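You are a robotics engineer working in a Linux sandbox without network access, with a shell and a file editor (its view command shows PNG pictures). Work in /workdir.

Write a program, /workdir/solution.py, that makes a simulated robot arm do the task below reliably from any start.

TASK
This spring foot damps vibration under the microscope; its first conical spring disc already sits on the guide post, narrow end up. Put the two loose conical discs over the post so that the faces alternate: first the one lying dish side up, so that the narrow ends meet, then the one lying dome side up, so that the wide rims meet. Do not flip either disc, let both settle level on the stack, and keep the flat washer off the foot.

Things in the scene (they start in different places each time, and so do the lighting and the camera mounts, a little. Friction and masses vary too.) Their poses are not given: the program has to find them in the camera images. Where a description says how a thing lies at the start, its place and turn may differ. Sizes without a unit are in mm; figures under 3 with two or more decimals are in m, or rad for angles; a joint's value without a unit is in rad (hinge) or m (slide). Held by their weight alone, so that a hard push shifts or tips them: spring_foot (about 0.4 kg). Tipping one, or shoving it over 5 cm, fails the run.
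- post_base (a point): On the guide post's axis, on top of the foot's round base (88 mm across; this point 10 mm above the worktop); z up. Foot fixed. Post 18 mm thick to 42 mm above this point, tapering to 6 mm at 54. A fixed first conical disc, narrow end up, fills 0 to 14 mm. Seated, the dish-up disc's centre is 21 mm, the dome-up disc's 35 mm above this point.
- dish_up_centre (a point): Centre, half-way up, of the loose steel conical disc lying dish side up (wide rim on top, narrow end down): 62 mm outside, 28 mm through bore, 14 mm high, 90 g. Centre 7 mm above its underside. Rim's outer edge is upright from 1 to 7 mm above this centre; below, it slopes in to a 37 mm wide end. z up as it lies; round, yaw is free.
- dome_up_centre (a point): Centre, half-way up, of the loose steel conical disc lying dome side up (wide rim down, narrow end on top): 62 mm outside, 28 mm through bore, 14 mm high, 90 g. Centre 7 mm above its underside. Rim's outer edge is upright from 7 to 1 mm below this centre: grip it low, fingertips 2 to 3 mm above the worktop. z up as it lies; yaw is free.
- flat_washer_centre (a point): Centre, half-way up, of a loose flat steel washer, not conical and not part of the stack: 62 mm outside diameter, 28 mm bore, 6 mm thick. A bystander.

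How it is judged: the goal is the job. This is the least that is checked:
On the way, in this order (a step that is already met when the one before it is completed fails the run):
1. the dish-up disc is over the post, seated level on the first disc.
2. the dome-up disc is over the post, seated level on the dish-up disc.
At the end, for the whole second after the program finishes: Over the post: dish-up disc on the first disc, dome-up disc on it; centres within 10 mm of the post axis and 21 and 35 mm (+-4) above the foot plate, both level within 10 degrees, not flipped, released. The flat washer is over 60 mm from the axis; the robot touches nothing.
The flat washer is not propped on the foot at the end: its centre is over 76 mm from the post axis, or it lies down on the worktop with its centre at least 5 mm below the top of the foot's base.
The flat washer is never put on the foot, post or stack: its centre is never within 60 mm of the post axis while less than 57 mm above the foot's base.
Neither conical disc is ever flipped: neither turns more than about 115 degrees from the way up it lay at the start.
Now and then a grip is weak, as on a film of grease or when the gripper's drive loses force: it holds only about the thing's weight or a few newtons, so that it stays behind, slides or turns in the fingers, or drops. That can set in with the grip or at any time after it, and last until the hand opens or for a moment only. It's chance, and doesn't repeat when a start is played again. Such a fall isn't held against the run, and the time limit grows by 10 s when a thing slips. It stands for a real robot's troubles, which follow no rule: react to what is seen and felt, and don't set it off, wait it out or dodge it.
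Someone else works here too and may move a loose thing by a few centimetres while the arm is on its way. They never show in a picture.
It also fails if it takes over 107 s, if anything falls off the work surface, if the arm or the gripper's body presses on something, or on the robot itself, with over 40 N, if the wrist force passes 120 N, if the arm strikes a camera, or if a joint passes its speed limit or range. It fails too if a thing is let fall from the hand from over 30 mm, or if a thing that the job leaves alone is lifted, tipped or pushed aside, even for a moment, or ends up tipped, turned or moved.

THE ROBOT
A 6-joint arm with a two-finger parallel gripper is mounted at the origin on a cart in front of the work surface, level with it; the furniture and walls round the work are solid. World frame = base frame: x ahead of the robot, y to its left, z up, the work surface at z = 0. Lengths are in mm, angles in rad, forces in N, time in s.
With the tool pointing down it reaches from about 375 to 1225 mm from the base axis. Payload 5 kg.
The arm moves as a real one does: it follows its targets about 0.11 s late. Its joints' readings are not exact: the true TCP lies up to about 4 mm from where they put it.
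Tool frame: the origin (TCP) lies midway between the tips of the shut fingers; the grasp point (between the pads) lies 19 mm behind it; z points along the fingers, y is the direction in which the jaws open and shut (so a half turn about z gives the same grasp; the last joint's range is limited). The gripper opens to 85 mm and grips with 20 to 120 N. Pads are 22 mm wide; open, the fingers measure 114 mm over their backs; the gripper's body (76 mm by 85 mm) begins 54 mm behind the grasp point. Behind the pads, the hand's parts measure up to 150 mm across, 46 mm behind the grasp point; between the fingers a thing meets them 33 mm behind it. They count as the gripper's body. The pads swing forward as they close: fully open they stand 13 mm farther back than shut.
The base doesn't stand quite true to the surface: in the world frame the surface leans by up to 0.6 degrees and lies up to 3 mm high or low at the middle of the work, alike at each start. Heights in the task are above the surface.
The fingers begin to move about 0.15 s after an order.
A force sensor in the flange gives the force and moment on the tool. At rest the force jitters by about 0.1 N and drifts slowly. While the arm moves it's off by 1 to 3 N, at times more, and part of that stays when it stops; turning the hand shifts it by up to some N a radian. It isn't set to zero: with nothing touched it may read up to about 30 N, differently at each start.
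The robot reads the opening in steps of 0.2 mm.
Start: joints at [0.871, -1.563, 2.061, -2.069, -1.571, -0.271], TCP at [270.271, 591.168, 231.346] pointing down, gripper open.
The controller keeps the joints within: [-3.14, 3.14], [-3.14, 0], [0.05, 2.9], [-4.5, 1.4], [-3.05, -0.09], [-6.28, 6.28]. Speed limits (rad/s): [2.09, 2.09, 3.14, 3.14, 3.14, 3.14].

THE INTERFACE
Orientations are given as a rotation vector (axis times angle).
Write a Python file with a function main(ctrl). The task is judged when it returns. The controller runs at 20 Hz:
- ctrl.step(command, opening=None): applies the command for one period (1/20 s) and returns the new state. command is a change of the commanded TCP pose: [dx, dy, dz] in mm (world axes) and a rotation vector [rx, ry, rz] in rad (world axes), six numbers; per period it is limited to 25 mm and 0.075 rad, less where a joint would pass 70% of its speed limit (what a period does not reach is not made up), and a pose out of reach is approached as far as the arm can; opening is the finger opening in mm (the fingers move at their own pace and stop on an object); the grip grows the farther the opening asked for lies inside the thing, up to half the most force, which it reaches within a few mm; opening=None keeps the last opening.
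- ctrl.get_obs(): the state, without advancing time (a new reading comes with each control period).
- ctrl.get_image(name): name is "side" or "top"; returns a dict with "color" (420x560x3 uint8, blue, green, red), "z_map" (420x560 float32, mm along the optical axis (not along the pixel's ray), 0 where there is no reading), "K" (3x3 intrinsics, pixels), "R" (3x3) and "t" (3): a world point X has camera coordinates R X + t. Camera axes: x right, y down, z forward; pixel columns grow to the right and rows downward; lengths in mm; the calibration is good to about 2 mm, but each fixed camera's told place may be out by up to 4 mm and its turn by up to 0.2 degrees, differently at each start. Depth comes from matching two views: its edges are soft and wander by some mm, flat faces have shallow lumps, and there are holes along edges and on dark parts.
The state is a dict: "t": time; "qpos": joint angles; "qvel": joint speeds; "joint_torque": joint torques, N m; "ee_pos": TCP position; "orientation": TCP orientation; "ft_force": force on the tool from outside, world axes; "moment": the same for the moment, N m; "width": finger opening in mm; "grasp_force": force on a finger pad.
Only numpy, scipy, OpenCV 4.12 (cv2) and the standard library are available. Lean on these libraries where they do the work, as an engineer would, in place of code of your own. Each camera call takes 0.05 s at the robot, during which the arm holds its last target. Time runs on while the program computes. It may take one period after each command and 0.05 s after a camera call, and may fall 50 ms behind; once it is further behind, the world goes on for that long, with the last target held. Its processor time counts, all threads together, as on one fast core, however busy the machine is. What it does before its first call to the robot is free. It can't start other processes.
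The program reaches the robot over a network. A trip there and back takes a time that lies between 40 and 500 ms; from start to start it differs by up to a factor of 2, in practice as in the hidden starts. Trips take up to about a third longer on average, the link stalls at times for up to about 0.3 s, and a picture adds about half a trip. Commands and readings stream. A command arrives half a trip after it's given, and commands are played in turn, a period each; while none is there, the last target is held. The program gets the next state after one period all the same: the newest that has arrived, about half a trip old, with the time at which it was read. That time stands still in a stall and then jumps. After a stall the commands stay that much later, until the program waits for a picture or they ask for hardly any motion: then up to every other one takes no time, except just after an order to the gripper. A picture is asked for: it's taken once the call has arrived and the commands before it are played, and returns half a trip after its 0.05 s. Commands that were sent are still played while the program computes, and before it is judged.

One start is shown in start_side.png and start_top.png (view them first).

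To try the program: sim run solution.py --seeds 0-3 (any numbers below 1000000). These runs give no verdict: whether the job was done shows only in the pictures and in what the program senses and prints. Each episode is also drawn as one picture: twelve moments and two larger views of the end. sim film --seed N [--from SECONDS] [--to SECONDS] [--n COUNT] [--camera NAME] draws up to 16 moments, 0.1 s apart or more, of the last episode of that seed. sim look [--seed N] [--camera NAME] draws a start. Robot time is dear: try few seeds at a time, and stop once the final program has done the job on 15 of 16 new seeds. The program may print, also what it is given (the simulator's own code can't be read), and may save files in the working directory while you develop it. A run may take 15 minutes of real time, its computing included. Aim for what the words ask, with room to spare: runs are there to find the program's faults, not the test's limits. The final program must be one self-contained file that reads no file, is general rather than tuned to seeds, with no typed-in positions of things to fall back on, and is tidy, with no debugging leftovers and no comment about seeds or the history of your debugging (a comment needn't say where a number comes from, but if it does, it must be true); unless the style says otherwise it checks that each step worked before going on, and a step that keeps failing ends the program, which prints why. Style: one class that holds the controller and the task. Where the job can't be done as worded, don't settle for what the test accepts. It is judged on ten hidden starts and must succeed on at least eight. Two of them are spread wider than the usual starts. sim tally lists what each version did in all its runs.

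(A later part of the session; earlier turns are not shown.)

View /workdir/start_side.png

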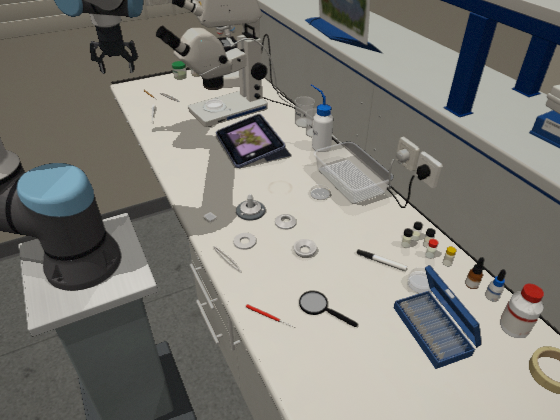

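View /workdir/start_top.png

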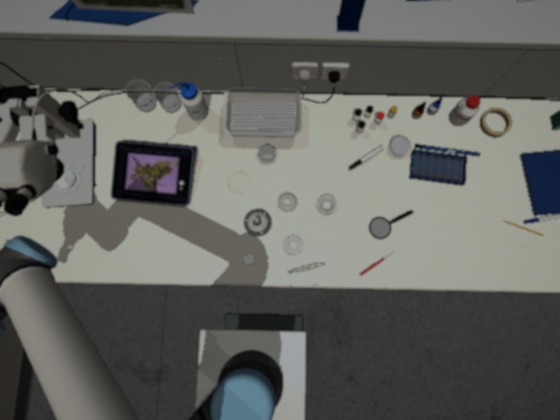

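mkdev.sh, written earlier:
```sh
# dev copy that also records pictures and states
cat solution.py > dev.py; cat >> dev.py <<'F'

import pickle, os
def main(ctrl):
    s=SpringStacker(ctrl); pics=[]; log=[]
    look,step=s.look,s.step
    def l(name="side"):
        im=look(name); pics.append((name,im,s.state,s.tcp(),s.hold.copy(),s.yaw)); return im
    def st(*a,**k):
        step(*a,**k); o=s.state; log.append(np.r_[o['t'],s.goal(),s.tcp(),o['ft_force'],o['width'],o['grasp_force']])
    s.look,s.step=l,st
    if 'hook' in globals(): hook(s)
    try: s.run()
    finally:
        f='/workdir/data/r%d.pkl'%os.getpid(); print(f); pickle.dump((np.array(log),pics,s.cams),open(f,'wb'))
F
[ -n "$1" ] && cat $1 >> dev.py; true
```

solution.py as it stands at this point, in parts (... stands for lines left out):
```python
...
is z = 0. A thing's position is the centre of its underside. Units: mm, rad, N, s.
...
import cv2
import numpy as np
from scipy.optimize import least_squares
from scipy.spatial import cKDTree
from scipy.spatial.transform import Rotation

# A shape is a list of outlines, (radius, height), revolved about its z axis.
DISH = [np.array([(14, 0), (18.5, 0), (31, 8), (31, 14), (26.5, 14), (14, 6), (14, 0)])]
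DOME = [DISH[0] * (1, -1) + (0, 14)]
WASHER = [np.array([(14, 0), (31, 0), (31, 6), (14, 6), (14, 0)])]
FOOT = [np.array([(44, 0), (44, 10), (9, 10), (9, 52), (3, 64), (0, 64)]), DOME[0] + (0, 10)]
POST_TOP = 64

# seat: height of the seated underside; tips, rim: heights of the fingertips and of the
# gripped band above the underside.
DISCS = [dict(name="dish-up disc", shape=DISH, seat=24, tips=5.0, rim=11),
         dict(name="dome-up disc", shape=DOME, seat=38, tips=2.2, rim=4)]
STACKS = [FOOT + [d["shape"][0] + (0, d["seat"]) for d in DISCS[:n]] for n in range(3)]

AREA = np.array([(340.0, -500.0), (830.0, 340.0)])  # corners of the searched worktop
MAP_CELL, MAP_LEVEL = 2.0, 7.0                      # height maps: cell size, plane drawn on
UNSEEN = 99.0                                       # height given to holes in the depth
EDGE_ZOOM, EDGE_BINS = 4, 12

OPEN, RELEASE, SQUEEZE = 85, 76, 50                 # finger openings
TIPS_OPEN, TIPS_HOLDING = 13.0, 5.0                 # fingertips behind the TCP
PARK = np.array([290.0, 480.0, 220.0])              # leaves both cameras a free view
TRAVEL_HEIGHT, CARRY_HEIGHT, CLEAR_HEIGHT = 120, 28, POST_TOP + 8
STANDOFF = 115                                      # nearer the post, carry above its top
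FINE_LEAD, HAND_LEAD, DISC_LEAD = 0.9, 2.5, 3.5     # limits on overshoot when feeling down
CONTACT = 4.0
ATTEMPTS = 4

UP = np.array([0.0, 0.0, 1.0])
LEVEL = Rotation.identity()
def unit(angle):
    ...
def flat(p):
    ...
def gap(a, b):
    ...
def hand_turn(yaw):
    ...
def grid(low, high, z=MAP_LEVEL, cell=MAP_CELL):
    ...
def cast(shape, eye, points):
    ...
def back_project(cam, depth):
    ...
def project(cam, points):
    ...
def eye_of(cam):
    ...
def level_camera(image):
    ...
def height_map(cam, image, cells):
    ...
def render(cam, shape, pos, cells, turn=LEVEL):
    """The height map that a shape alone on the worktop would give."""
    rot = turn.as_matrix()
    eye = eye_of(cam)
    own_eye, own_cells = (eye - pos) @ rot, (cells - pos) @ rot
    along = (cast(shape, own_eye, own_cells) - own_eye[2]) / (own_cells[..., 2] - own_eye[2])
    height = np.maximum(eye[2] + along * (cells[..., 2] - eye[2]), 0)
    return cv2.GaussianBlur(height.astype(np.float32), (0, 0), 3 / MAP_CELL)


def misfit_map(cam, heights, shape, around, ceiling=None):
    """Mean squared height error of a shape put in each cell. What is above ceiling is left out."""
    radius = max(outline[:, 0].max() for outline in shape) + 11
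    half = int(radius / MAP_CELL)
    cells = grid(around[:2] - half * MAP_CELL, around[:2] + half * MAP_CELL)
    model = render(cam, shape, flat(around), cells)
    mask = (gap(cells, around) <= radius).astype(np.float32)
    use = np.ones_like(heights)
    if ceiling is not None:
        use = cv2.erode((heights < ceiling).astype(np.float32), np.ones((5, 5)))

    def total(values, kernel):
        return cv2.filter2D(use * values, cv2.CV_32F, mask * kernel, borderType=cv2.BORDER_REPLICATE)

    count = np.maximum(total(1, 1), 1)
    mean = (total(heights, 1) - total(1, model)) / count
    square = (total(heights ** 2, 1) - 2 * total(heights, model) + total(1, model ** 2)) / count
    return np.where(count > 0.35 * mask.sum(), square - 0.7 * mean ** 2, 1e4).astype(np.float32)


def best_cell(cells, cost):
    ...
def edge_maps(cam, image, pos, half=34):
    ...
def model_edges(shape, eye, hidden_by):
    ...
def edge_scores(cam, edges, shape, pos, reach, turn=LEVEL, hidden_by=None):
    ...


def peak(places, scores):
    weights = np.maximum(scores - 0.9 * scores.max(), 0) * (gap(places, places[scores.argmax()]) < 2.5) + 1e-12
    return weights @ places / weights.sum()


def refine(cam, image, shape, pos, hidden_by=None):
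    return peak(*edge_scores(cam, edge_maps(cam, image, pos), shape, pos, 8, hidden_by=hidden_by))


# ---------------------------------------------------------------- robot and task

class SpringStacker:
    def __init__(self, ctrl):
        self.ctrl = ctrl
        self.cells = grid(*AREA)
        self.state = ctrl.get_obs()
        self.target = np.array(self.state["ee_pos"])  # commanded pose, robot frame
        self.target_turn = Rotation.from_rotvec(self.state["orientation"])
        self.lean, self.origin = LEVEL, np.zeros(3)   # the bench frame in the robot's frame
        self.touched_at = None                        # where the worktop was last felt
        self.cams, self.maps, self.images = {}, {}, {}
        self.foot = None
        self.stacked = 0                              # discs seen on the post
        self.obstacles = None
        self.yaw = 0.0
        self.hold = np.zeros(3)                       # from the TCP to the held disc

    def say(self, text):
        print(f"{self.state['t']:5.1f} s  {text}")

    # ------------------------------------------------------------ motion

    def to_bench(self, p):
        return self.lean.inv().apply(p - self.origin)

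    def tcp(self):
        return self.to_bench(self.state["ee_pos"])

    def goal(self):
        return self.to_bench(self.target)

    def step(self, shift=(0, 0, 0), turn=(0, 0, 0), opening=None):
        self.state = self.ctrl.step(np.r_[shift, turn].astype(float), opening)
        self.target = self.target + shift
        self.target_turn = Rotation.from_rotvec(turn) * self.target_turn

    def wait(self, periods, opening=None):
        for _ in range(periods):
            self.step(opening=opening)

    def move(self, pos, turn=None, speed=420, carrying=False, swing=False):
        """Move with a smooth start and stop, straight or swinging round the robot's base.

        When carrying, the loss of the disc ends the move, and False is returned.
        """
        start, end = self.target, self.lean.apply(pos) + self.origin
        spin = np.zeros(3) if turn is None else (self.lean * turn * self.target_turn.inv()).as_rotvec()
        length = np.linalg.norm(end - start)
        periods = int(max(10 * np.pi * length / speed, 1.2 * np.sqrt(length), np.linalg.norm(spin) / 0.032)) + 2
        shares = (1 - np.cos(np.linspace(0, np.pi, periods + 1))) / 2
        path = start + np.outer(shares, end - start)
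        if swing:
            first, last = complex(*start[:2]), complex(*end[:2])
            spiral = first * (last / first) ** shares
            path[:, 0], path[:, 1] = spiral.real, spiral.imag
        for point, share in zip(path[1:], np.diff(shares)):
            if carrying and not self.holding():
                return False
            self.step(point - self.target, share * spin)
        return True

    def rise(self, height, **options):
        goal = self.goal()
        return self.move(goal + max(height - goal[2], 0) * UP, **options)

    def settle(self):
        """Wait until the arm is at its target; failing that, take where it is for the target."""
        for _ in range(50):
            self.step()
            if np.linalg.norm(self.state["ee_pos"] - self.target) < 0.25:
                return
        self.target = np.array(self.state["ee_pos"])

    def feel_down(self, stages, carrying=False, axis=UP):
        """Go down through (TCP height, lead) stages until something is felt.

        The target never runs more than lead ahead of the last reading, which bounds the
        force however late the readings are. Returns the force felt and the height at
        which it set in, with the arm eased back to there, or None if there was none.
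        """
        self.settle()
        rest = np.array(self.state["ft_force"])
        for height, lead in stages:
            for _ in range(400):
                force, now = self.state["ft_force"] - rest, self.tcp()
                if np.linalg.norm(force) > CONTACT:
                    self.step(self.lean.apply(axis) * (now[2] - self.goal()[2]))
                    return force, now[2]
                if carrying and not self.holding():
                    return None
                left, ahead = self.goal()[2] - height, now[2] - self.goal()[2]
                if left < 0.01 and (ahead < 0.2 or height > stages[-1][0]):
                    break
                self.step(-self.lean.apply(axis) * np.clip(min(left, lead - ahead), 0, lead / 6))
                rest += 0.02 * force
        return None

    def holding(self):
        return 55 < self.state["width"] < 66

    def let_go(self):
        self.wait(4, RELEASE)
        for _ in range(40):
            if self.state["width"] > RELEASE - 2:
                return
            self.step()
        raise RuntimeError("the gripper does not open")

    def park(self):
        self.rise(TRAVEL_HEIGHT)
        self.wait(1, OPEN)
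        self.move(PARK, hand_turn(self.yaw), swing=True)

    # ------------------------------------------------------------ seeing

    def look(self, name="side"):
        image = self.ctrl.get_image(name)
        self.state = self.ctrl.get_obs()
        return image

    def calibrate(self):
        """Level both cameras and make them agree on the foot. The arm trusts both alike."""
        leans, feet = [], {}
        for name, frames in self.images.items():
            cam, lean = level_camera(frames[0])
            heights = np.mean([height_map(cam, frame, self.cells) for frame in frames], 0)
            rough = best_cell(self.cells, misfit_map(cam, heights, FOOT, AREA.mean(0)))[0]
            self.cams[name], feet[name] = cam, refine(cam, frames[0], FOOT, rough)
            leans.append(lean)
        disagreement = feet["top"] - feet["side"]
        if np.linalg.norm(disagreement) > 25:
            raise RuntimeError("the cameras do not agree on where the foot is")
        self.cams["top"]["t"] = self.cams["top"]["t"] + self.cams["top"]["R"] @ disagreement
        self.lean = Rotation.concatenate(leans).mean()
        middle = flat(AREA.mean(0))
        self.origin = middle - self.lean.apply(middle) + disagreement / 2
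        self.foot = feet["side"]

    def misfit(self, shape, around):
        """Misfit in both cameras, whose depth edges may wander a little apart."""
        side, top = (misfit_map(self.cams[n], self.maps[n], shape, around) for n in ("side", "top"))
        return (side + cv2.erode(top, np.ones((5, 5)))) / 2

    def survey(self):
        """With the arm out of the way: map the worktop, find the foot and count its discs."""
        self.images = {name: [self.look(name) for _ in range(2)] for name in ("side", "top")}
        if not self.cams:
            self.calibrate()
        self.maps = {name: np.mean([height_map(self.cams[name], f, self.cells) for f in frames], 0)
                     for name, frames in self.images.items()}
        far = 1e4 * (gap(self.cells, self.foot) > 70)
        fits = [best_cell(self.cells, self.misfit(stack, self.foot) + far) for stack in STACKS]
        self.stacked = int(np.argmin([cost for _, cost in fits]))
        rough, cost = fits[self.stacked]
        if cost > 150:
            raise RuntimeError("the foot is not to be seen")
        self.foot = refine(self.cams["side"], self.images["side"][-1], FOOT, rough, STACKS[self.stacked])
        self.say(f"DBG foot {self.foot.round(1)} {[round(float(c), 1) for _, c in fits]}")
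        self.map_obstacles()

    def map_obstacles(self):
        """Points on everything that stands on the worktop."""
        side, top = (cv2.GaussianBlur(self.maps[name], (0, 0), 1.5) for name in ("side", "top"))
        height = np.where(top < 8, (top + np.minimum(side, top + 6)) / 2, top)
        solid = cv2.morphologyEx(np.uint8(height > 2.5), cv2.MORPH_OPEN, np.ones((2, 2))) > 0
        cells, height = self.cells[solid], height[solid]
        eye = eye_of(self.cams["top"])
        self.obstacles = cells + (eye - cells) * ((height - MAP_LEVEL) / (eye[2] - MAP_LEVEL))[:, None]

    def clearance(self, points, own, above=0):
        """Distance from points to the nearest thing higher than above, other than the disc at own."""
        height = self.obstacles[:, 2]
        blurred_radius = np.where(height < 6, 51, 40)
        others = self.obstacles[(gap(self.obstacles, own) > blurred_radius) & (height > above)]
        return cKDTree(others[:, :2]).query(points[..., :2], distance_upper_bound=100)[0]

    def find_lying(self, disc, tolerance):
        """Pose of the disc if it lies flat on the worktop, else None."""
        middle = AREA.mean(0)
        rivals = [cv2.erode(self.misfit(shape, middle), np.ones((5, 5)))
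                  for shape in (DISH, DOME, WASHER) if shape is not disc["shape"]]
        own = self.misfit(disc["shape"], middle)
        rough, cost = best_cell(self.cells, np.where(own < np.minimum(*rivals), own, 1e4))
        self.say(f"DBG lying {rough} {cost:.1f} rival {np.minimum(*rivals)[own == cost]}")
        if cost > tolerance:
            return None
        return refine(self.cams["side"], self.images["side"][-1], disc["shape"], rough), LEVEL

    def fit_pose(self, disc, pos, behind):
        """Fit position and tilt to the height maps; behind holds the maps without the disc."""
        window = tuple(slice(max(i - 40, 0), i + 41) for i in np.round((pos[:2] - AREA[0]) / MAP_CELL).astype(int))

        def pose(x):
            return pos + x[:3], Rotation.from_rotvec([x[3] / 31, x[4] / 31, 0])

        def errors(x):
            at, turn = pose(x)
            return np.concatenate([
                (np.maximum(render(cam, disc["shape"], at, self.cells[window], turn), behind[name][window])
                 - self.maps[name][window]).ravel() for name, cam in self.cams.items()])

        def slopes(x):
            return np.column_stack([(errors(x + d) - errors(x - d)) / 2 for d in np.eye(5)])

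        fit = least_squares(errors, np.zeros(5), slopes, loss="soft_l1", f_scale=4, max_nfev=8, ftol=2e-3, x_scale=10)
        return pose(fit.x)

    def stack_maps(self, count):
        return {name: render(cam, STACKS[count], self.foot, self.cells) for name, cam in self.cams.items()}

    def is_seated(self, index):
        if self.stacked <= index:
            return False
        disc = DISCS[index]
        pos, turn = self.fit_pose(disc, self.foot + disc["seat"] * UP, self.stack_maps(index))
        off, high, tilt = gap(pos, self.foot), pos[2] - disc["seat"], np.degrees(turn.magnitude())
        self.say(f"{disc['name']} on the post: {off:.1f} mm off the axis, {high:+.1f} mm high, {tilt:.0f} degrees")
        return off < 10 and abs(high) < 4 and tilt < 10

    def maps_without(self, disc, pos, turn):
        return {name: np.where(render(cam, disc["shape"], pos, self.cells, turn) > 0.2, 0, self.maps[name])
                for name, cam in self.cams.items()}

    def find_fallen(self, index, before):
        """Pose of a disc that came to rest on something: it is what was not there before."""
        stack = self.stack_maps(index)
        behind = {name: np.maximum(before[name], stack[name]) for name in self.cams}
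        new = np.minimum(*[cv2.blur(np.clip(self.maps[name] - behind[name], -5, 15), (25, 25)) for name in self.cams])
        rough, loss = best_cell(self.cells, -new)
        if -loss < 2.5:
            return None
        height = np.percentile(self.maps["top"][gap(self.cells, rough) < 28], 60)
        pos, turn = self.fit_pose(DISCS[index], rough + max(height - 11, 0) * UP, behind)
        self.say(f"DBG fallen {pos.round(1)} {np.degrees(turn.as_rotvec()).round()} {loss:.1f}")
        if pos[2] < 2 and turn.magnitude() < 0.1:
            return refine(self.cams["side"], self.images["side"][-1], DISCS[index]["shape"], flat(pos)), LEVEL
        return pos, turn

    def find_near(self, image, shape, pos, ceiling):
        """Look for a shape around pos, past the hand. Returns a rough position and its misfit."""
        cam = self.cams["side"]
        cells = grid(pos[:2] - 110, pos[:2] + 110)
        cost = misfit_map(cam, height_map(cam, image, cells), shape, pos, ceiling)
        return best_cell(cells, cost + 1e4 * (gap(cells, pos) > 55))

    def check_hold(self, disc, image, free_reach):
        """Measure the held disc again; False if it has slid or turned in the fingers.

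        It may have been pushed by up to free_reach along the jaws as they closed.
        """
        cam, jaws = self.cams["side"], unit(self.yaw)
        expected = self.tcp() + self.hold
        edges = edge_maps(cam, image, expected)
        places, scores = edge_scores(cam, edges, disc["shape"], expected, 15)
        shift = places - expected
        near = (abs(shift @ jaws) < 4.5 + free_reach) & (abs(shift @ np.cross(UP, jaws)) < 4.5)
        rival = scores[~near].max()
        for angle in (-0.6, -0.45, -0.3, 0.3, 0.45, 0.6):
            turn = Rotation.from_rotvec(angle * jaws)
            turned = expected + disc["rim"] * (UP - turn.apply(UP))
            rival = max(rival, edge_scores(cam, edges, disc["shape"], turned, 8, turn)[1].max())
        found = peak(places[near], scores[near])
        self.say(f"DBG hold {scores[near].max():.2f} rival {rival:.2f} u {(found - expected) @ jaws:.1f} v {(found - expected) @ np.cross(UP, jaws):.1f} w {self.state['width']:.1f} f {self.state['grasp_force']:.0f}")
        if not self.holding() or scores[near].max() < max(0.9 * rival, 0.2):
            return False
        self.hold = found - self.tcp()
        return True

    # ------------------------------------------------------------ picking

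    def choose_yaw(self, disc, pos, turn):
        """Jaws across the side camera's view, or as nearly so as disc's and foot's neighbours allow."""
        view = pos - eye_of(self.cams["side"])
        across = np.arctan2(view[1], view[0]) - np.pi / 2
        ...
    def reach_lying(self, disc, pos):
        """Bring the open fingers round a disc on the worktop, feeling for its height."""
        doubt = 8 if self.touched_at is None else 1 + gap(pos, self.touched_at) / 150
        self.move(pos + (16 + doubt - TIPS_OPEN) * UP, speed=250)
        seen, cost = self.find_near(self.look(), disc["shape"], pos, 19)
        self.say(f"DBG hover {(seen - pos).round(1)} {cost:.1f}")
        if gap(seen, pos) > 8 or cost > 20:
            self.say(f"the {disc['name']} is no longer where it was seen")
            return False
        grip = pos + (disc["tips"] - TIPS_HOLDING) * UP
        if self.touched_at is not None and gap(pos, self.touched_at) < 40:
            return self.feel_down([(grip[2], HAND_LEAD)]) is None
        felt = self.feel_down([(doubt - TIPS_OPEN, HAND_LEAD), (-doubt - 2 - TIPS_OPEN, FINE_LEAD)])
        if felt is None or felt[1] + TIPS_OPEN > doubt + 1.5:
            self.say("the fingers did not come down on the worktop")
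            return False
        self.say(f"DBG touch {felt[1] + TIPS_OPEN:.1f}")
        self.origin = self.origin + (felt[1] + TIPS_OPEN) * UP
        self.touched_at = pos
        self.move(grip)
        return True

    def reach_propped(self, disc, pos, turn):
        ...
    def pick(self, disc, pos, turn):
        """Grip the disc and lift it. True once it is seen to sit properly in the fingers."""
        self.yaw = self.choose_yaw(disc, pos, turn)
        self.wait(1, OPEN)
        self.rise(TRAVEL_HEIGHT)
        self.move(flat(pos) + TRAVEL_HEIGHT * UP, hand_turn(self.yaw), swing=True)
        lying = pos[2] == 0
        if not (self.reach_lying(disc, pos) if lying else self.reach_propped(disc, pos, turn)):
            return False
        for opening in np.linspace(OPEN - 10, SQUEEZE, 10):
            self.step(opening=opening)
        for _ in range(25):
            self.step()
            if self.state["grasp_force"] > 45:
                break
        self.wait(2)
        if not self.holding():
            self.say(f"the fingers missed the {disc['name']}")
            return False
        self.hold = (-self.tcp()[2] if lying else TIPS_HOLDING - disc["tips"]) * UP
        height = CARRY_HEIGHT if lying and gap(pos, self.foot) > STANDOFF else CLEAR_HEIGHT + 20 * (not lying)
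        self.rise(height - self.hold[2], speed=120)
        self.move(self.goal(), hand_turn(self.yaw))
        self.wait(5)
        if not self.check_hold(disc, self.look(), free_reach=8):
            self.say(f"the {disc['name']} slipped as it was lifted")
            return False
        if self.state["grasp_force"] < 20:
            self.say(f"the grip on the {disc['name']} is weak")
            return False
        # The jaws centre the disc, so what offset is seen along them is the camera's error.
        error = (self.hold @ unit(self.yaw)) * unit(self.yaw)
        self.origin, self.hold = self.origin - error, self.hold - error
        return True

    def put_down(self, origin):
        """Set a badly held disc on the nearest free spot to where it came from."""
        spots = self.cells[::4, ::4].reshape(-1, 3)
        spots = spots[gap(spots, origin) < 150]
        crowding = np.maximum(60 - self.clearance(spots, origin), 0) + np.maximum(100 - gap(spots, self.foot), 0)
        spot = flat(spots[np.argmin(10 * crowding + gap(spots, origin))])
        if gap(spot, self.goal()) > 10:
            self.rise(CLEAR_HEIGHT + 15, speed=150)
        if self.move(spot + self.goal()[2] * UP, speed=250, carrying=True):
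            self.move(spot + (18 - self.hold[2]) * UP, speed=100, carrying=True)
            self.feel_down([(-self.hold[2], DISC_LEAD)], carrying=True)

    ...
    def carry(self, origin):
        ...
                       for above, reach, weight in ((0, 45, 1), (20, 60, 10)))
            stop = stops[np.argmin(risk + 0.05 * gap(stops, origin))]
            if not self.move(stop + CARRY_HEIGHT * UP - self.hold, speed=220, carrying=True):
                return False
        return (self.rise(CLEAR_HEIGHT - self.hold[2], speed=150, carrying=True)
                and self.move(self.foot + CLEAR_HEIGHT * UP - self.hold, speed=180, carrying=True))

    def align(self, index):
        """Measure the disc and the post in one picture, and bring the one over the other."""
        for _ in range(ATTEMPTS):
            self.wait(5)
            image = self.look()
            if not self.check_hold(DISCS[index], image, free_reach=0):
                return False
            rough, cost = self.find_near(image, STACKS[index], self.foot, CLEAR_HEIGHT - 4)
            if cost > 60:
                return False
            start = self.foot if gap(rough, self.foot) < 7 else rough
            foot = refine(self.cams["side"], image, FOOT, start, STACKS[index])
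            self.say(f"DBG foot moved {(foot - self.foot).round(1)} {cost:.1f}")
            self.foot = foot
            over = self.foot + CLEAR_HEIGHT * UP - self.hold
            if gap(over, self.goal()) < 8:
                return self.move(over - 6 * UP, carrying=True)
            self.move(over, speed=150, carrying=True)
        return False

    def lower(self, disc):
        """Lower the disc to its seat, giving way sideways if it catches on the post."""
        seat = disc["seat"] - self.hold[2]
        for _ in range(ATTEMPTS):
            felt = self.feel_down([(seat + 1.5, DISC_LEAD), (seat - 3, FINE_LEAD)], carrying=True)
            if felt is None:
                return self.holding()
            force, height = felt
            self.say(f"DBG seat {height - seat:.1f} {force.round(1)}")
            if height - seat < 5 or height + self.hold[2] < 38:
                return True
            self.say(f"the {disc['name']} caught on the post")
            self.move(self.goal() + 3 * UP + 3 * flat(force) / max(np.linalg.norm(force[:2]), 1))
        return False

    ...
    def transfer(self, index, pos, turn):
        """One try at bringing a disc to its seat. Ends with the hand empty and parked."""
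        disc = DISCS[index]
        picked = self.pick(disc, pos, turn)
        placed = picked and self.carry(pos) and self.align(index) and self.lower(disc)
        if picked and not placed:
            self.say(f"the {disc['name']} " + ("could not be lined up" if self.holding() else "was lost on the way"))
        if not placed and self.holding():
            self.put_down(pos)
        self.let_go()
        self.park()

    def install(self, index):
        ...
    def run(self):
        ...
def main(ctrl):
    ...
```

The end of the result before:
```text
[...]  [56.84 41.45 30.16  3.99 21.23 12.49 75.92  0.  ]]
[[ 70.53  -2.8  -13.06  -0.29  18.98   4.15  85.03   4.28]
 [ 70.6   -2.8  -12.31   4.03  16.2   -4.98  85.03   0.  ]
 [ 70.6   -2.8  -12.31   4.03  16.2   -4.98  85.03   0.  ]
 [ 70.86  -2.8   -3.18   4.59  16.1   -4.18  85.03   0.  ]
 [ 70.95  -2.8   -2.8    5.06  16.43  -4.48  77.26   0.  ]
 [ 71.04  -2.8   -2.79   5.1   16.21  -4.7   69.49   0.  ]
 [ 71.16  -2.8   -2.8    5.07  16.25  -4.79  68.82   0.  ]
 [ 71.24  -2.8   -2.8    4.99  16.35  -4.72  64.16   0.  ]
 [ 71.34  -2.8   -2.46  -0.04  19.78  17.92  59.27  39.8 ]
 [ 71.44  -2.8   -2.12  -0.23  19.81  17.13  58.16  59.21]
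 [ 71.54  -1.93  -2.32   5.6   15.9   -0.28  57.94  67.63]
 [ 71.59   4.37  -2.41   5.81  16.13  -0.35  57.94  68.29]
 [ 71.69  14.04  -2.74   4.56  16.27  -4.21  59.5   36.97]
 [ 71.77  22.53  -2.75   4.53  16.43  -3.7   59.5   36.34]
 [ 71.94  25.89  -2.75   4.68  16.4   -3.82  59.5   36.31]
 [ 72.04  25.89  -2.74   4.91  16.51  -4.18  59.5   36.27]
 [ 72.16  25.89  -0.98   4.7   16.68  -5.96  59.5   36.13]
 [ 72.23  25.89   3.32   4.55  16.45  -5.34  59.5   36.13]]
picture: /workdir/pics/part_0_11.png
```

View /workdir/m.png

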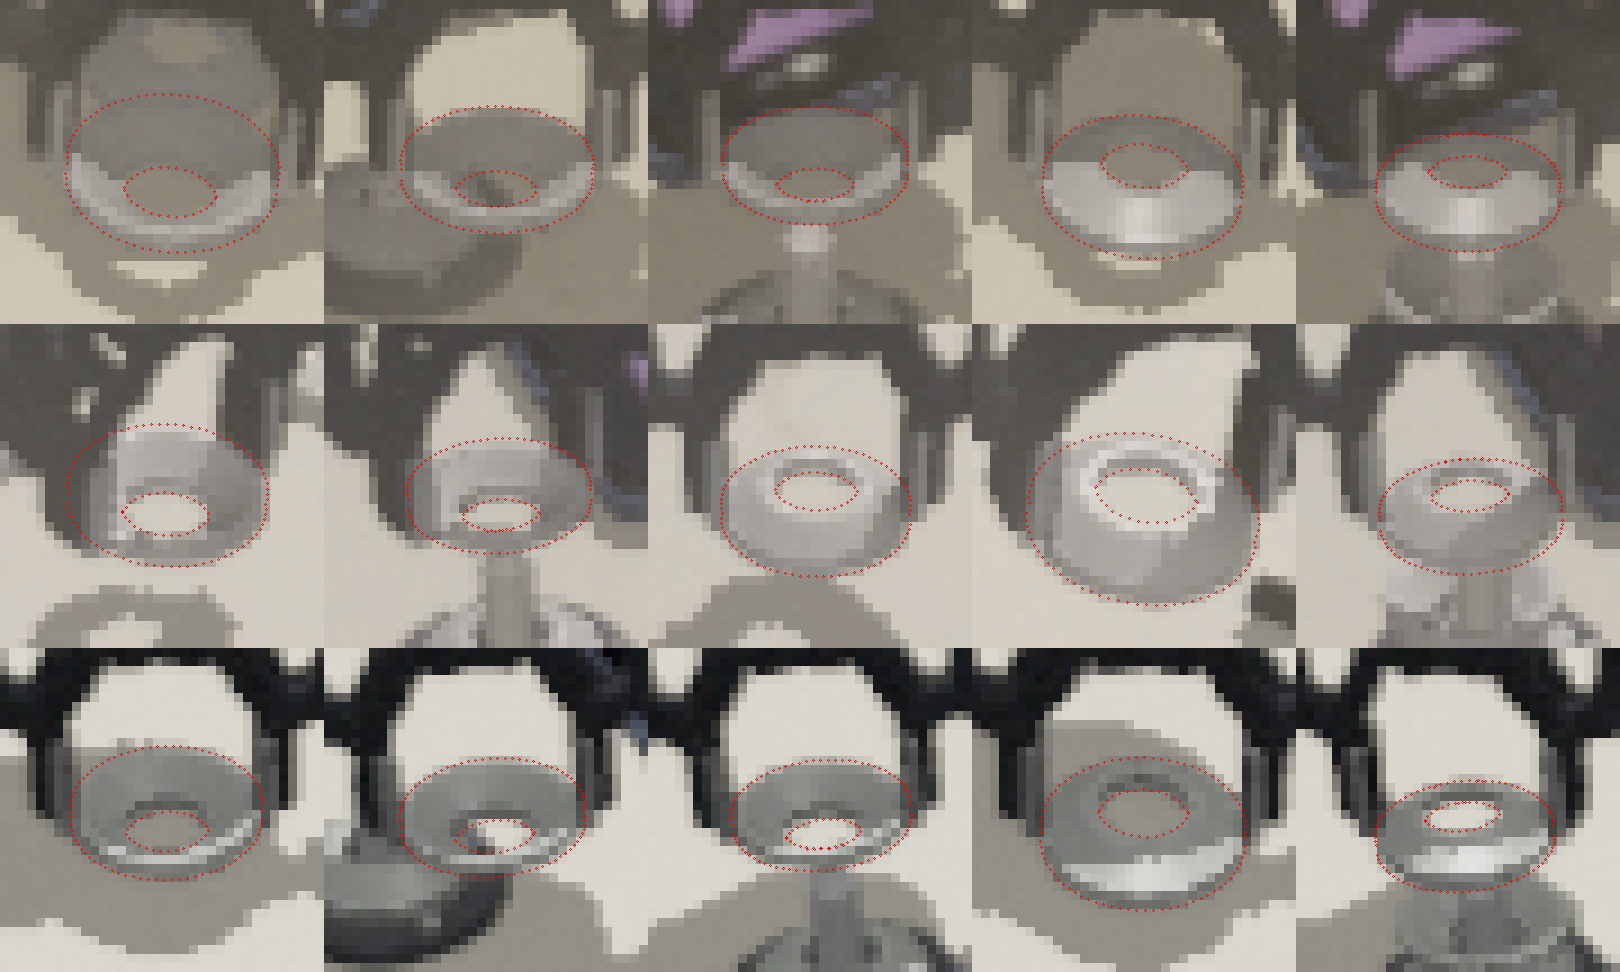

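```bash
cd /workdir; python3 - <<'E'
s=open('solution.py').read()
def rep(a,b):
    global s
    assert s.count(a)==1,a
    s=s.replace(a,b)
rep("POST_TOP + 8","POST_TOP + 12")
rep("POST_TOP = 64\n","POST_TOP = 64\nTHREADED = 44  # a disc lower than this has its bore past the post's taper\n")
rep("return self.move(over - 6 * UP, carrying=True)","return self.move(over + (POST_TOP + 2 - CLEAR_HEIGHT) * UP, carrying=True)")
rep("if height - seat < 5 or height + self.hold[2] < 38:","if height + self.hold[2] < THREADED:")
rep('''image, free_reach):
        """Measure the held disc again; False if it has slid or turned in the fingers.

        It may have been pushed by up to free_reach along the jaws as they closed.
        """''','''image, slack):
        """Measure the held disc again; False if it has slid or turned in the fingers.

        slack: how far from where it is expected it may be seen, along and across the jaws.
        """''')
rep("(abs(shift @ jaws) < 4.5 + free_reach) & (abs(shift @ np.cross(UP, jaws)) < 4.5)","(abs(shift @ jaws) < slack[0]) & (abs(shift @ np.cross(UP, jaws)) < slack[1])")
rep("free_reach=8","slack=(12, 4.5)")
rep("def align(self, index):","def align(self, index, origin):")
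rep('''bring the one over the other."""
''','''bring the one over the other."""
        slack = 4 + gap(origin, self.foot) / 200  # the camera's error changes over the worktop
''')
rep("image, free_reach=0)","image, (slack, slack))")
rep("self.align(index)","self.align(index, pos)")
rep('''        """Set a badly held disc on the nearest free spot to where it came from."""
        spots = self.cells[::4, ::4].reshape(-1, 3)
        spots = spots[gap(spots, origin) < 150]
        crowding = np.maximum(60 - self.clearance(spots, origin), 0) + np.maximum(100 - gap(spots, self.foot), 0)
        spot = flat(spots[np.argmin(10 * crowding + gap(spots, origin))])
''','''        """Set a badly held disc back where it lay or, if it was propped up, on a free spot."""
        spot = origin
        if origin[2] != 0:
            spots = self.cells[::4, ::4].reshape(-1, 3)
            crowding = np.maximum(60 - self.clearance(spots, origin), 0) + np.maximum(100 - gap(spots, self.foot), 0)
            spot = flat(spots[np.argmin(10 * crowding + gap(spots, origin) + gap(spots, AREA.mean(0)) / 2)])
''')
open('solution.py','w').write(s)
E
cat > t8.py <<'E'
import pickle,glob,sys,numpy as np,cv2
import solution as S
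from solution import *
class C:
    def __init__(s,d): s.d={n:[p[1] for p in d if p[0]==n] for n in('top','side')}
    def get_obs(s): return dict(t=0,ee_pos=np.zeros(3),orientation=np.zeros(3))
    def get_image(s,n): return s.d[n].pop(0)
D=[]
for f in sorted(glob.glob('data/r*.pkl')):
    s=SpringStacker(C(pickle.load(open(f,'rb'))[1]));s.say=lambda t:0;s.survey()
    D.append((s,[s.find_lying(d,13)[0] for d in DISCS]))
src=open('solution.py').read()
np.set_printoptions(precision=1,suppress=True,linewidth=200)
for sig in(2,3,4,5):
    g={};exec(src.replace("3 / MAP_CELL",f"{sig} / MAP_CELL"),g)
    for cn in('side','top'):
        o=[]
        for s,ps in D:
            r=[]
            for p in ps:
                cells=grid(p[:2]-70,p[:2]+70);H=np.mean([height_map(s.cams[cn],f,cells) for f in s.images[cn]],0)
                r+=[g['misfit_map'](s.cams[cn],H,sh,p)[31:40,31:40].min() for sh in(DISH,DOME,WASHER)]
            o.append(r)
        o=np.array(o);print(sig,cn,o.mean(0),'dish margin',(o[:,1]-o[:,0]).min().round(1),(o[:,2]-o[:,0]).min().round(1),'dome margin',(o[:,3]-o[:,4]).min().round(1),(o[:,5]-o[:,4]).min().round(1))
E
python3 t8.py
```

```text
2 side [ 5.3 16.4  9.9 21.8  5.6  7.6] dish margin 2.4 1.1 dome margin 7.0 -3.3
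2 top [ 6.  10.7  9.6 14.4  4.7  8.7] dish margin 0.7 0.8 dome margin 7.4 1.5
3 side [ 3.9 14.6 10.2 18.3  4.4  7.6] dish margin 2.8 3.5 dome margin 5.2 -2.0
3 top [ 4.8  9.5 10.1 11.7  3.9  9. ] dish margin 1.1 2.6 dome margin 5.8 2.6
4 side [ 3.3 13.3 10.9 15.3  3.6  7.8] dish margin 3.0 5.2 dome margin 3.5 -0.9
4 top [ 4.5  8.9 10.9  9.8  3.7  9.6] dish margin 1.1 3.8 dome margin 4.3 3.4
5 side [ 3.4 12.4 11.8 13.   3.4  8.2] dish margin 3.0 6.2 dome margin 2.2 -0.0
5 top [ 4.9  8.8 12.   8.7  3.9 10.4] dish margin 1.0 4.5 dome margin 3.1 3.9
```

```bash
cd /workdir; sed -i 's|3 / MAP_CELL|4 / MAP_CELL|; s|square - 0.7 \* mean|square - 0.5 * mean|' solution.py
cat > hk2.py <<'E'
def hook(s):
    ch,seated=s.check_hold,s.is_seated; n=[0,0]
    def c(*a,**k):
        n[0]+=1; r=ch(*a,**k); return r and n[0] not in BAD
    def i(k):
        r=seated(k); n[1]+=r; return r and n[1] not in UNSEAT
    s.check_hold,s.is_seated=c,i
E
sh mkdev.sh hk2.py; cp dev.py inj1.py; cp dev.py inj2.py; echo "BAD=(1,5);UNSEAT=()" >> inj1.py;  echo "BAD=();UNSEAT=(1,2)" >> inj2.py; sim run inj1.py --seeds 13; sim run inj2.py --seeds 14
```

```text
seed 13: ran (50.18 s, 1.78 s of it while the program computed)
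  peaks (forces smoothed over 0.04 s; joint_speed as a share of its limit): {'wrist_N': 3.99, 'joint_speed': 0.41}; upsets: ['disc_dish_up was moved 32 mm at 4.6 s']
  printed:
      2.2 s  DBG foot [607.7  89.9   0. ] [7.8, 56.2, 148.6]
      2.2 s  DBG lying [466.  40.   0.] 3.6 rival [8.522257]
      2.2 s  DBG yaw 0 room 19
      6.5 s  DBG hover [-16. -26.   0.] 2.9
      6.5 s  the dish-up disc is no longer where it was seen
     11.6 s  DBG foot [607.7  90.    0. ] [6.8, 54.1, 145.9]
     11.6 s  DBG lying [450.  10.   0.] 3.3 rival [13.725859]
     11.6 s  DBG yaw -10 room 17
     15.5 s  DBG hover [4. 8. 0.] 4.9
     15.5 s  the dish-up disc is no longer where it was seen
     20.9 s  DBG foot [607.8  90.    0. ] [6.3, 55.7, 147.5]
     20.9 s  DBG lying [448.  10.   0.] 4.1 rival [9.988876]
     20.9 s  DBG yaw -30 room 16
     24.9 s  DBG hover [4. 8. 0.] 4.3
     24.9 s  the dish-up disc is no longer where it was seen
     30.3 s  DBG foot [607.7  89.9   0. ] [8.6, 57.9, 151.6]
     30.3 s  DBG lying [450.  10.   0.] 3.9 rival [10.088461]
     30.3 s  DBG yaw -15 room 17
     34.2 s  DBG hover [6. 8. 0.] 4.3
     34.2 s  the dish-up disc is no longer where it was seen
     39.4 s  DBG foot [607.8  89.9   0. ] [6.2, 50.1, 138.5]
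     39.4 s  DBG lying [450.  10.   0.] 3.8 rival [10.589054]
     39.4 s  DBG yaw -15 room 17
     43.2 s  DBG hover [4. 8. 0.] 4.8
     43.2 s  the dish-up disc is no longer where it was seen
     48.5 s  DBG foot [607.8  90.    0. ] [8.8, 54.2, 145.5]
     48.5 s  stopped: the dish-up disc is not seated after 5 tries
    /workdir/data/r1922.pkl
seed 13 drawn, picture: /workdir/pics/film_19_13.png
1 run
seed 14: stopped at 107.01 s: out of time (107.01 s, 2.28 s of it while the program computed)
  peaks (forces smoothed over 0.04 s; joint_speed as a share of its limit): {'wrist_N': 32.67, 'joint_speed': 0.36}
  printed:
      1.9 s  DBG foot [608.    3.1   0. ] [4.7, 56.6, 154.0]
      1.9 s  DBG lying [ 556. -344.    0.] 3.9 rival [8.711446]
      1.9 s  DBG yaw 0 room 40
      7.5 s  DBG hover [2. 2. 0.] 2.3
     13.6 s  DBG touch 4.2
     16.1 s  DBG hold 0.55 rival 0.43 u -5.3 v 0.0 w 58.8 f 64
     20.7 s  DBG hold 0.52 rival 0.43 u -0.0 v -3.4 w 58.8 f 64
     20.7 s  DBG foot moved [ 0.1 -0.   0. ] 3.7
     28.7 s  DBG seat 0.4 [-0.7  0.4  3.9]
     34.4 s  DBG foot [608.5   3.9   0. ] [50.2, 6.0, 43.6]
     34.4 s  dish-up disc on the post: 0.7 mm off the axis, +0.6 mm high, 2 degrees
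     36.7 s  DBG foot [608.5   3.8   0. ] [51.8, 7.5, 41.9]
     36.7 s  dish-up disc on the post: 0.5 mm off the axis, +0.1 mm high, 6 degrees
     36.7 s  DBG lying [522. 236.   0.] 86.1 rival [87.715126]
     36.7 s  DBG fallen [608.3   3.2  24.3] [-0.  6.  0.] -6.5
     36.7 s  DBG yaw 0 room 94
     47.0 s  DBG hold 0.52 rival 0.50 u 1.7 v -0.4 w 58.4 f 64
     48.4 s  DBG hold 0.48 rival 0.46 u -2.8 v -1.9 w 58.4 f 64
     48.4 s  DBG foot moved [-0.5 -0.8  0. ] 4.0
     55.2 s  DBG seat 3.0 [-0.8  1.1  4.4]
     61.0 s  DBG foot [608.5   3.8   0. ] [54.9, 7.8, 39.8]
     61.0 s  dish-up disc on the post: 3.3 mm off the axis, -0.6 mm high, 3 degrees
     61.0 s  DBG lying [550. -92.   0.] 2.9 rival [7.7147183]
     61.0 s  DBG yaw 0 room 37
     65.4 s  DBG hover [0. 0. 0.] 3.0
     71.0 s  DBG touch -0.1
     74.2 s  DBG hold 0.41 rival 0.42 u -1.5 v 4.0 w 57.9 f 64
     76.2 s  DBG hold 0.44 rival 0.54 u -1.4 v -4.3 w 57.9 f 64
     76.2 s  the dome-up disc could not be lined up
     88.4 s  DBG foot [608.6   3.8   0. ] [53.8, 10.5, 42.6]
     88.4 s  DBG lying [550. -94.   0.] 3.4 rival [9.872693]
     88.4 s  DBG yaw 0 room 39
     92.6 s  DBG hover [0. 0. 0.] 3.6
     97.4 s  DBG hold 0.42 rival 0.44 u -0.4 v 4.1 w 57.9 f 64
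     99.4 s  DBG hold 0.42 rival 0.51 u -1.3 v -4.3 w 57.9 f 64
     99.4 s  the dome-up disc could not be lined up
    /workdir/data/r1941.pkl
seed 14 drawn, picture: /workdir/pics/film_20_14.png
1 run
```

```bash
cd /workdir; ls -t data | head -3; cat > t9.py <<'E'
import pickle,sys,numpy as np,cv2
from solution import *
def tile(cam,im,shape,g):
    pl,sc=edge_scores(cam,edge_maps(cam,im,g),shape,g,12);p=peak(pl,sc);print(g,p.round(1),sc.max())
    u,v=project(cam,g+[0,0,8]).astype(int);c0=cv2.resize(im['color'][v-16:v+16,u-16:u+16],None,fx=10,fy=10,interpolation=cv2.INTER_NEAREST);c=c0.copy()
    P,_,w=model_edges(shape,eye_of(cam)-p,shape)
    for q,k in zip(project(cam,P+p),w):cv2.circle(c,tuple(((q-[u-16,v-16]+.5)*10).astype(int)),1,(0,0,255) if k==1 else (0,200,0))
    m=cv2.applyColorMap(cv2.resize((sc.reshape(49,49)[::-1,::-1]*400).clip(0,255).astype(np.uint8),(320,320),interpolation=0),cv2.COLORMAP_TURBO)
    return np.vstack([c0,c,m])
r=[]
log,pics,cams=pickle.load(open('data/r1922.pkl','rb'))
S=[p for p in pics if p[0]=='side'];T=[p for p in pics if p[0]=='top'];g=np.array([450.,10,0])
r+=[tile(cams['side'],S[4][1],DISH,g),tile(cams['top'],T[3][1],DISH,g)]
log,pics,cams=pickle.load(open('data/r1941.pkl','rb'))
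S=[p for p in pics if p[0]=='side'];g=np.array([550.,-93,0])
r+=[tile(cams['side'],S[1][1],DOME,g)]+[tile(cams['side'],p[1],DOME,p[3]+p[4]) for p in S if 73<p[2]['t']<77]
cv2.imwrite('m.png',np.hstack(r))
E
python3 t9.py
```

View /workdir/m.png

```text
r1941.pkl
r1922.pkl
r1810.pkl
[450.  10.   0.] [445.6   3.2   0. ] 0.4450482505774273
[450.  10.   0.] [444.7  10.1   0. ] 0.4034062356417319
[550. -93.   0.] [550.7 -94.1   0. ] 0.7188880197527232
[550.60581498 -93.99175966  75.93062293] [551.8 -88.7  75.9] 0.4212256223067259
[608.41338911   3.7795462   75.92581827] [604.1  -1.7  75.9] 0.5439079965507879
```

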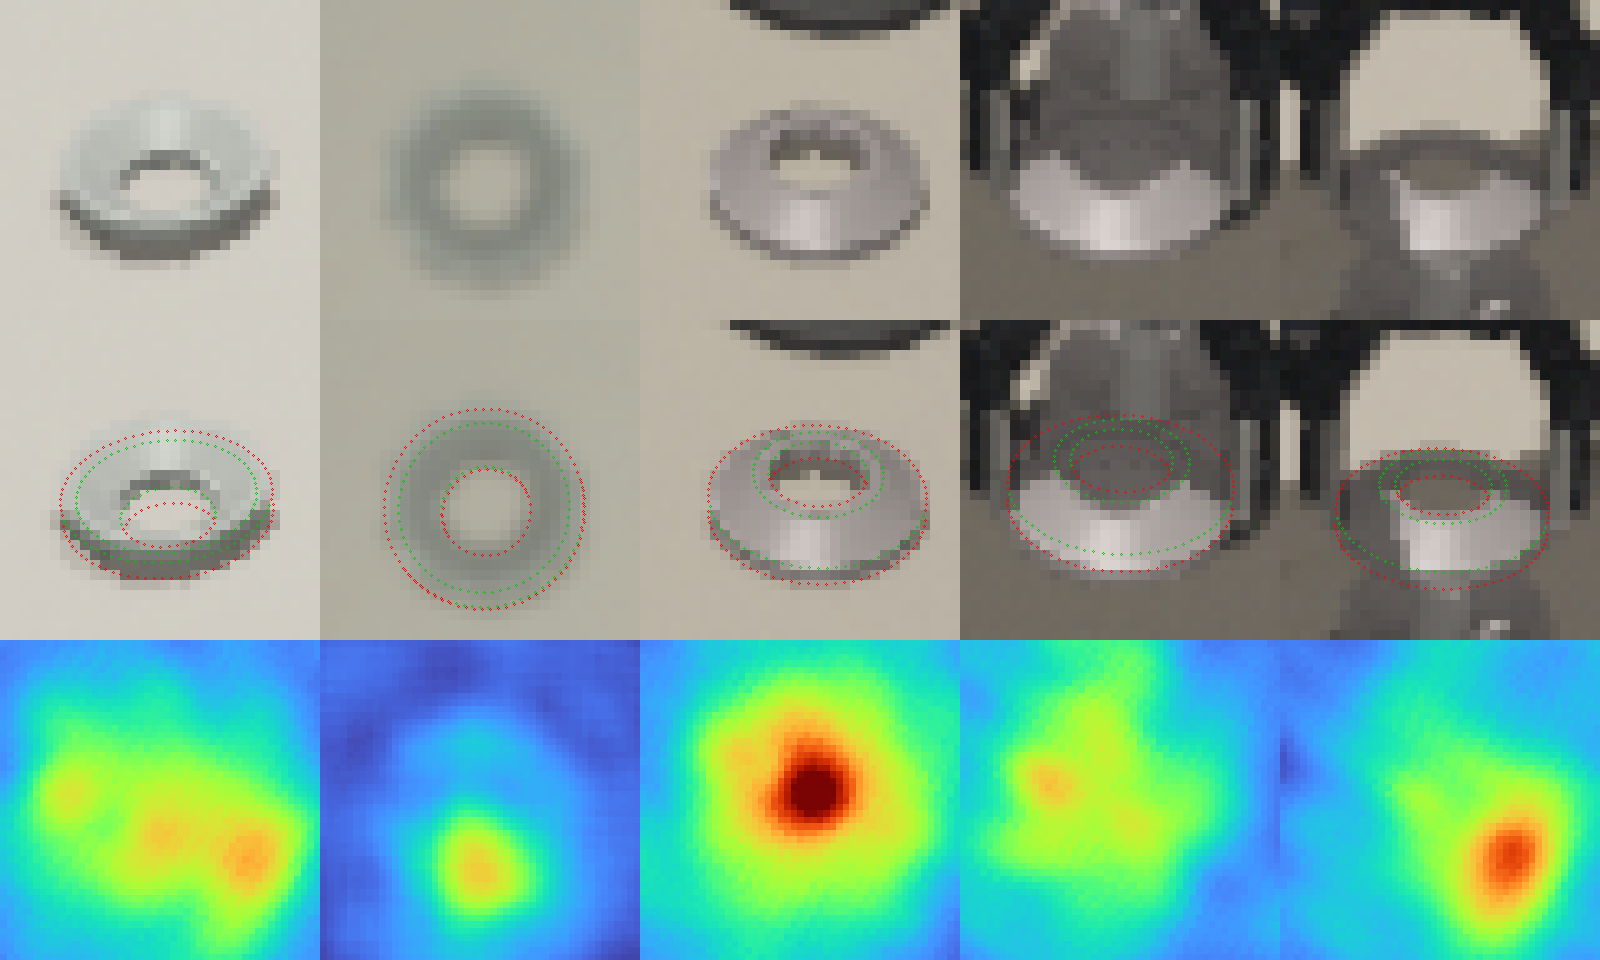

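```bash
cd /workdir; python3 - <<'E'
s=open('solution.py').read()
def rep(a,b):
    global s
    assert s.count(a)==1,a
    s=s.replace(a,b)
rep('''def refine(cam, image, shape, pos, hidden_by=None):
    return peak(*edge_scores(cam, edge_maps(cam, image, pos), shape, pos, 8, hidden_by=hidden_by))
''','''def refine(cam, image, shape, pos, spread=np.inf, hidden_by=None):
    """Best edge match near pos. A finite spread favours matches that close to it."""
    places, scores = edge_scores(cam, edge_maps(cam, image, pos), shape, pos, 8, hidden_by=hidden_by)
    return peak(places, scores * np.exp(-0.5 * (gap(places, pos) / spread) ** 2))
''')
rep("FOOT, rough, STACKS[self.stacked])","FOOT, rough, hidden_by=STACKS[self.stacked])")
rep("FOOT, start, STACKS[index])","FOOT, start, spread=15, hidden_by=STACKS[index])")
rep('''        return refine(self.cams["side"], self.images["side"][-1], disc["shape"], rough), LEVEL
''','''        return self.pinpoint(disc, rough), LEVEL

    def pinpoint(self, disc, rough):
        """From the side, a shadow can pass for a disc's edge, so the top view guides that fit."""
        from_top = refine(self.cams["top"], self.images["top"][-1], disc["shape"], rough, spread=15)
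        return refine(self.cams["side"], self.images["side"][-1], disc["shape"], (from_top + rough) / 2, spread=7)
''')
rep('''refine(self.cams["side"], self.images["side"][-1], DISCS[index]["shape"], flat(pos)), LEVEL''','''self.pinpoint(DISCS[index], flat(pos)), LEVEL''')
a=s.index("    def check_hold(");b=s.index("    # ------------------------------------------------------------ picking")
s=s[:a]+'''    def measure_held(self, disc, image, slack):
        """How far the held disc is from where it is expected; None if it has slid or turned.

        slack: how much of that may be the camera's doing, along and across the jaws.
        """
        cam, jaws = self.cams["side"], unit(self.yaw)
        expected = self.tcp() + self.hold
        edges = edge_maps(cam, image, expected)
        places, scores = edge_scores(cam, edges, disc["shape"], expected, 15)
        stray = abs((places - expected) @ np.c_[jaws, np.cross(UP, jaws)]) / slack
        near = (stray < 1).all(1)
        rival = scores[~near].max()
        for angle in (-0.6, -0.45, -0.3, 0.3, 0.45, 0.6):
            turn = Rotation.from_rotvec(angle * jaws)
            turned = expected + disc["rim"] * (UP - turn.apply(UP))
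            rival = max(rival, edge_scores(cam, edges, disc["shape"], turned, 8, turn)[1].max())
        shift = peak(places, near * scores * np.exp(-0.2 * (stray ** 2).sum(1))) - expected
        self.say(f"DBG hold {scores[near].max():.2f} rival {rival:.2f} u {shift @ jaws:.1f} v {shift @ np.cross(UP, jaws):.1f} w {self.state['width']:.1f} f {self.state['grasp_force']:.0f}")
        return shift if scores[near].max() > max(0.88 * rival, 0.2) else None

    def inspect_held(self, disc, slack):
        """Measure the held disc, if need be again from higher up, against another background.

        Returns the measurement (None if the disc has slipped) and the picture.
        """
        for lift in (0, 30):
            self.move(self.goal() + lift * UP, speed=120)
            self.wait(3)
            image = self.look()
            if not self.holding():
                break
            shift = self.measure_held(disc, image, slack)
            if shift is not None:
                return shift, image
        return None, image

'''+s[b:]
rep('''        self.move(self.goal(), hand_turn(self.yaw))
        self.wait(5)
        if not self.check_hold(disc, self.look(), slack=(12, 4.5)):
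''','''        self.move(self.goal(), hand_turn(self.yaw))
        shift, _ = self.inspect_held(disc, slack=(12, 4.5 if lying else 7))
        if shift is None:
''')
rep('''        error = (self.hold @ unit(self.yaw)) * unit(self.yaw)
        self.origin, self.hold = self.origin - error, self.hold - error
''','''        self.origin = self.origin - (shift @ unit(self.yaw)) * unit(self.yaw)
''')
rep('''            self.wait(5)
            image = self.look()
            if not self.check_hold(DISCS[index], image, (slack, slack)):
                return False
''','''            shift, image = self.inspect_held(DISCS[index], (slack, slack))
            if shift is None:
                return False
            self.hold = self.hold + shift
''')
rep("slack = 4 + gap(origin, self.foot) / 200","slack = 4.5 + gap(origin, self.foot) / 200")
rep("self.move(over + (POST_TOP + 2 - CLEAR_HEIGHT) * UP, carrying=True)","self.move(over + (POST_TOP + 2 - CLEAR_HEIGHT) * UP, speed=100, carrying=True)")
rep("gap(seen, pos) > 8 or","gap(seen, pos) > 9.5 or")
open('solution.py','w').write(s)
E
cat > t10.py <<'E'
import pickle,glob,sys,numpy as np,cv2
from solution import *
np.set_printoptions(precision=1,suppress=True,linewidth=200)
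class C:
    def __init__(s,d): s.d={n:[p[1] for p in d if p[0]==n] for n in('top','side')}
    def get_obs(s): return dict(t=0,ee_pos=np.zeros(3),orientation=np.zeros(3))
    def get_image(s,n): return s.d[n].pop(0)
for f in sorted(glob.glob('data/[rg]*.pkl')):
    d=pickle.load(open(f,'rb'));d=d if '/g' in f else d[1]
    s=SpringStacker(C(d));s.say=lambda t:0;s.survey();pp=s.pinpoint;o=[]
    def pin(disc,rough):
        p=pp(disc,rough);t=refine(s.cams['top'],s.images['top'][-1],disc['shape'],rough,15);u=refine(s.cams['side'],s.images['side'][-1],disc['shape'],rough)
        o.append(f"rough{(rough-p)[:2]} top{(t-p)[:2]} free{(u-p)[:2]}");return p
    s.pinpoint=pin
    for disc in DISCS:s.find_lying(disc,13)
    print(f[5:10],' | '.join('%-56s'%x for x in o))
E
python3 t10.py
```

```text
g0_87 rough[0.4 0.1] top[-1.8 -0.7] free[0.2 0. ]              | rough[ 2.2 -0.7] top[-1.7  0.3] free[-0.   0.1]         
g1_87 rough[-1.3  0.3] top[-2.6 -2.2] free[0.4 0.4]            | rough[ 0.2 -0.6] top[-1.  -0.7] free[0.1 0.2]           
g2_87 rough[2.  0.8] top[-2.8  1.2] free[ 0.  -0.2]            | rough[ 1.2 -0.6] top[-1.4 -0.7] free[0.1 0.1]           
g3_87 rough[1.9 2. ] top[-2.7 -0.3] free[ 0.2 -0.2]            | rough[-1.2  2. ] top[-1.5 -0. ] free[ 0.3 -0.2]         
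r1464 rough[0.5 0.1] top[-2.  -1.5] free[0.2 0.1]              | rough[4.1 1.3] top[-2.  -0.4] free[-0.3 -0.2]           
r1466 rough[-1.3  0.7] top[-3.  -2.3] free[0.4 0.6]            | rough[-1.4 -0.2] top[-1.  -0.7] free[0.3 0.2]           
r1467 rough[ 0.4 -0.9] top[-2.5  1.5] free[ 0.2 -0.1]          | rough[ 3.1 -0.6] top[-1.4 -0.8] free[-0.2  0.1]         
r1566 rough[0.3 0.2] top[-2.9 -1.2] free[0.4 0.2]              | rough[0.1 1.7] top[-2.5 -1.8] free[0.3 0. ]             
r1568 rough[-1.1  0.1] top[-1.2  4. ] free[ 0.2 -0.4]          | rough[ 1.2 -1. ] top[-1.4  0.2] free[0.  0.1]           
r1569 rough[-0.2  0.3] top[-2.3  0.7] free[ 0.6 -0.2]          | rough[-0.3 -2.1] top[-0.7  1.5] free[0.  0.1]           
r1571 rough[ 0.9 -3. ] top[-1.8  2.3] free[0.  0.1]            | rough[-2.6 -2.6] top[-0.5  0.8] free[0.4 0.3]           
r1603 rough[-0.8 -0.6] top[-1.6  2.4] free[ 0.3 -0.2]          | rough[-1.7 -4.2] top[-1.7 -0.4] free[0.5 0.7]           
r1606 rough[1.3 1.3] top[-5.1 -0.4] free[ 0.6 -0. ]            | rough[0.8 0.3] top[-2.6  0. ] free[0.2 0. ]             
r1745 rough[-1.9  0.4] top[-1.6  1.9] free[ 0.4 -0.2]          | rough[ 1.6 -1.5] top[-1.6 -0.2] free[0.  0.2]           
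r1784 rough[3.4 2. ] top[-1.4 -0.3] free[-0.2 -0.4]            | rough[2.3 0.8] top[-1.9 -0.7] free[-1.1 -1. ]           
r1810 rough[-0.1 -0.5] top[-3.1  1.7] free[ 0.9 -0.5]          | rough[-0.6 -1.6] top[-3.7  0.1] free[0.4 0.1]           
r1922 rough[1.  3.6] top[-3.3 -1.2] free[ 0.7 -0.5]            | rough[ 2.4 -0.8] top[-2.1  0.1] free[-0.   0.1]         
r1941 rough[ 1.1 -0. ] top[0.7 2.2] free[-0.2 -0.2]            | rough[1.2 1.8] top[-0.1  0.3] free[-0.1 -0.2]
```

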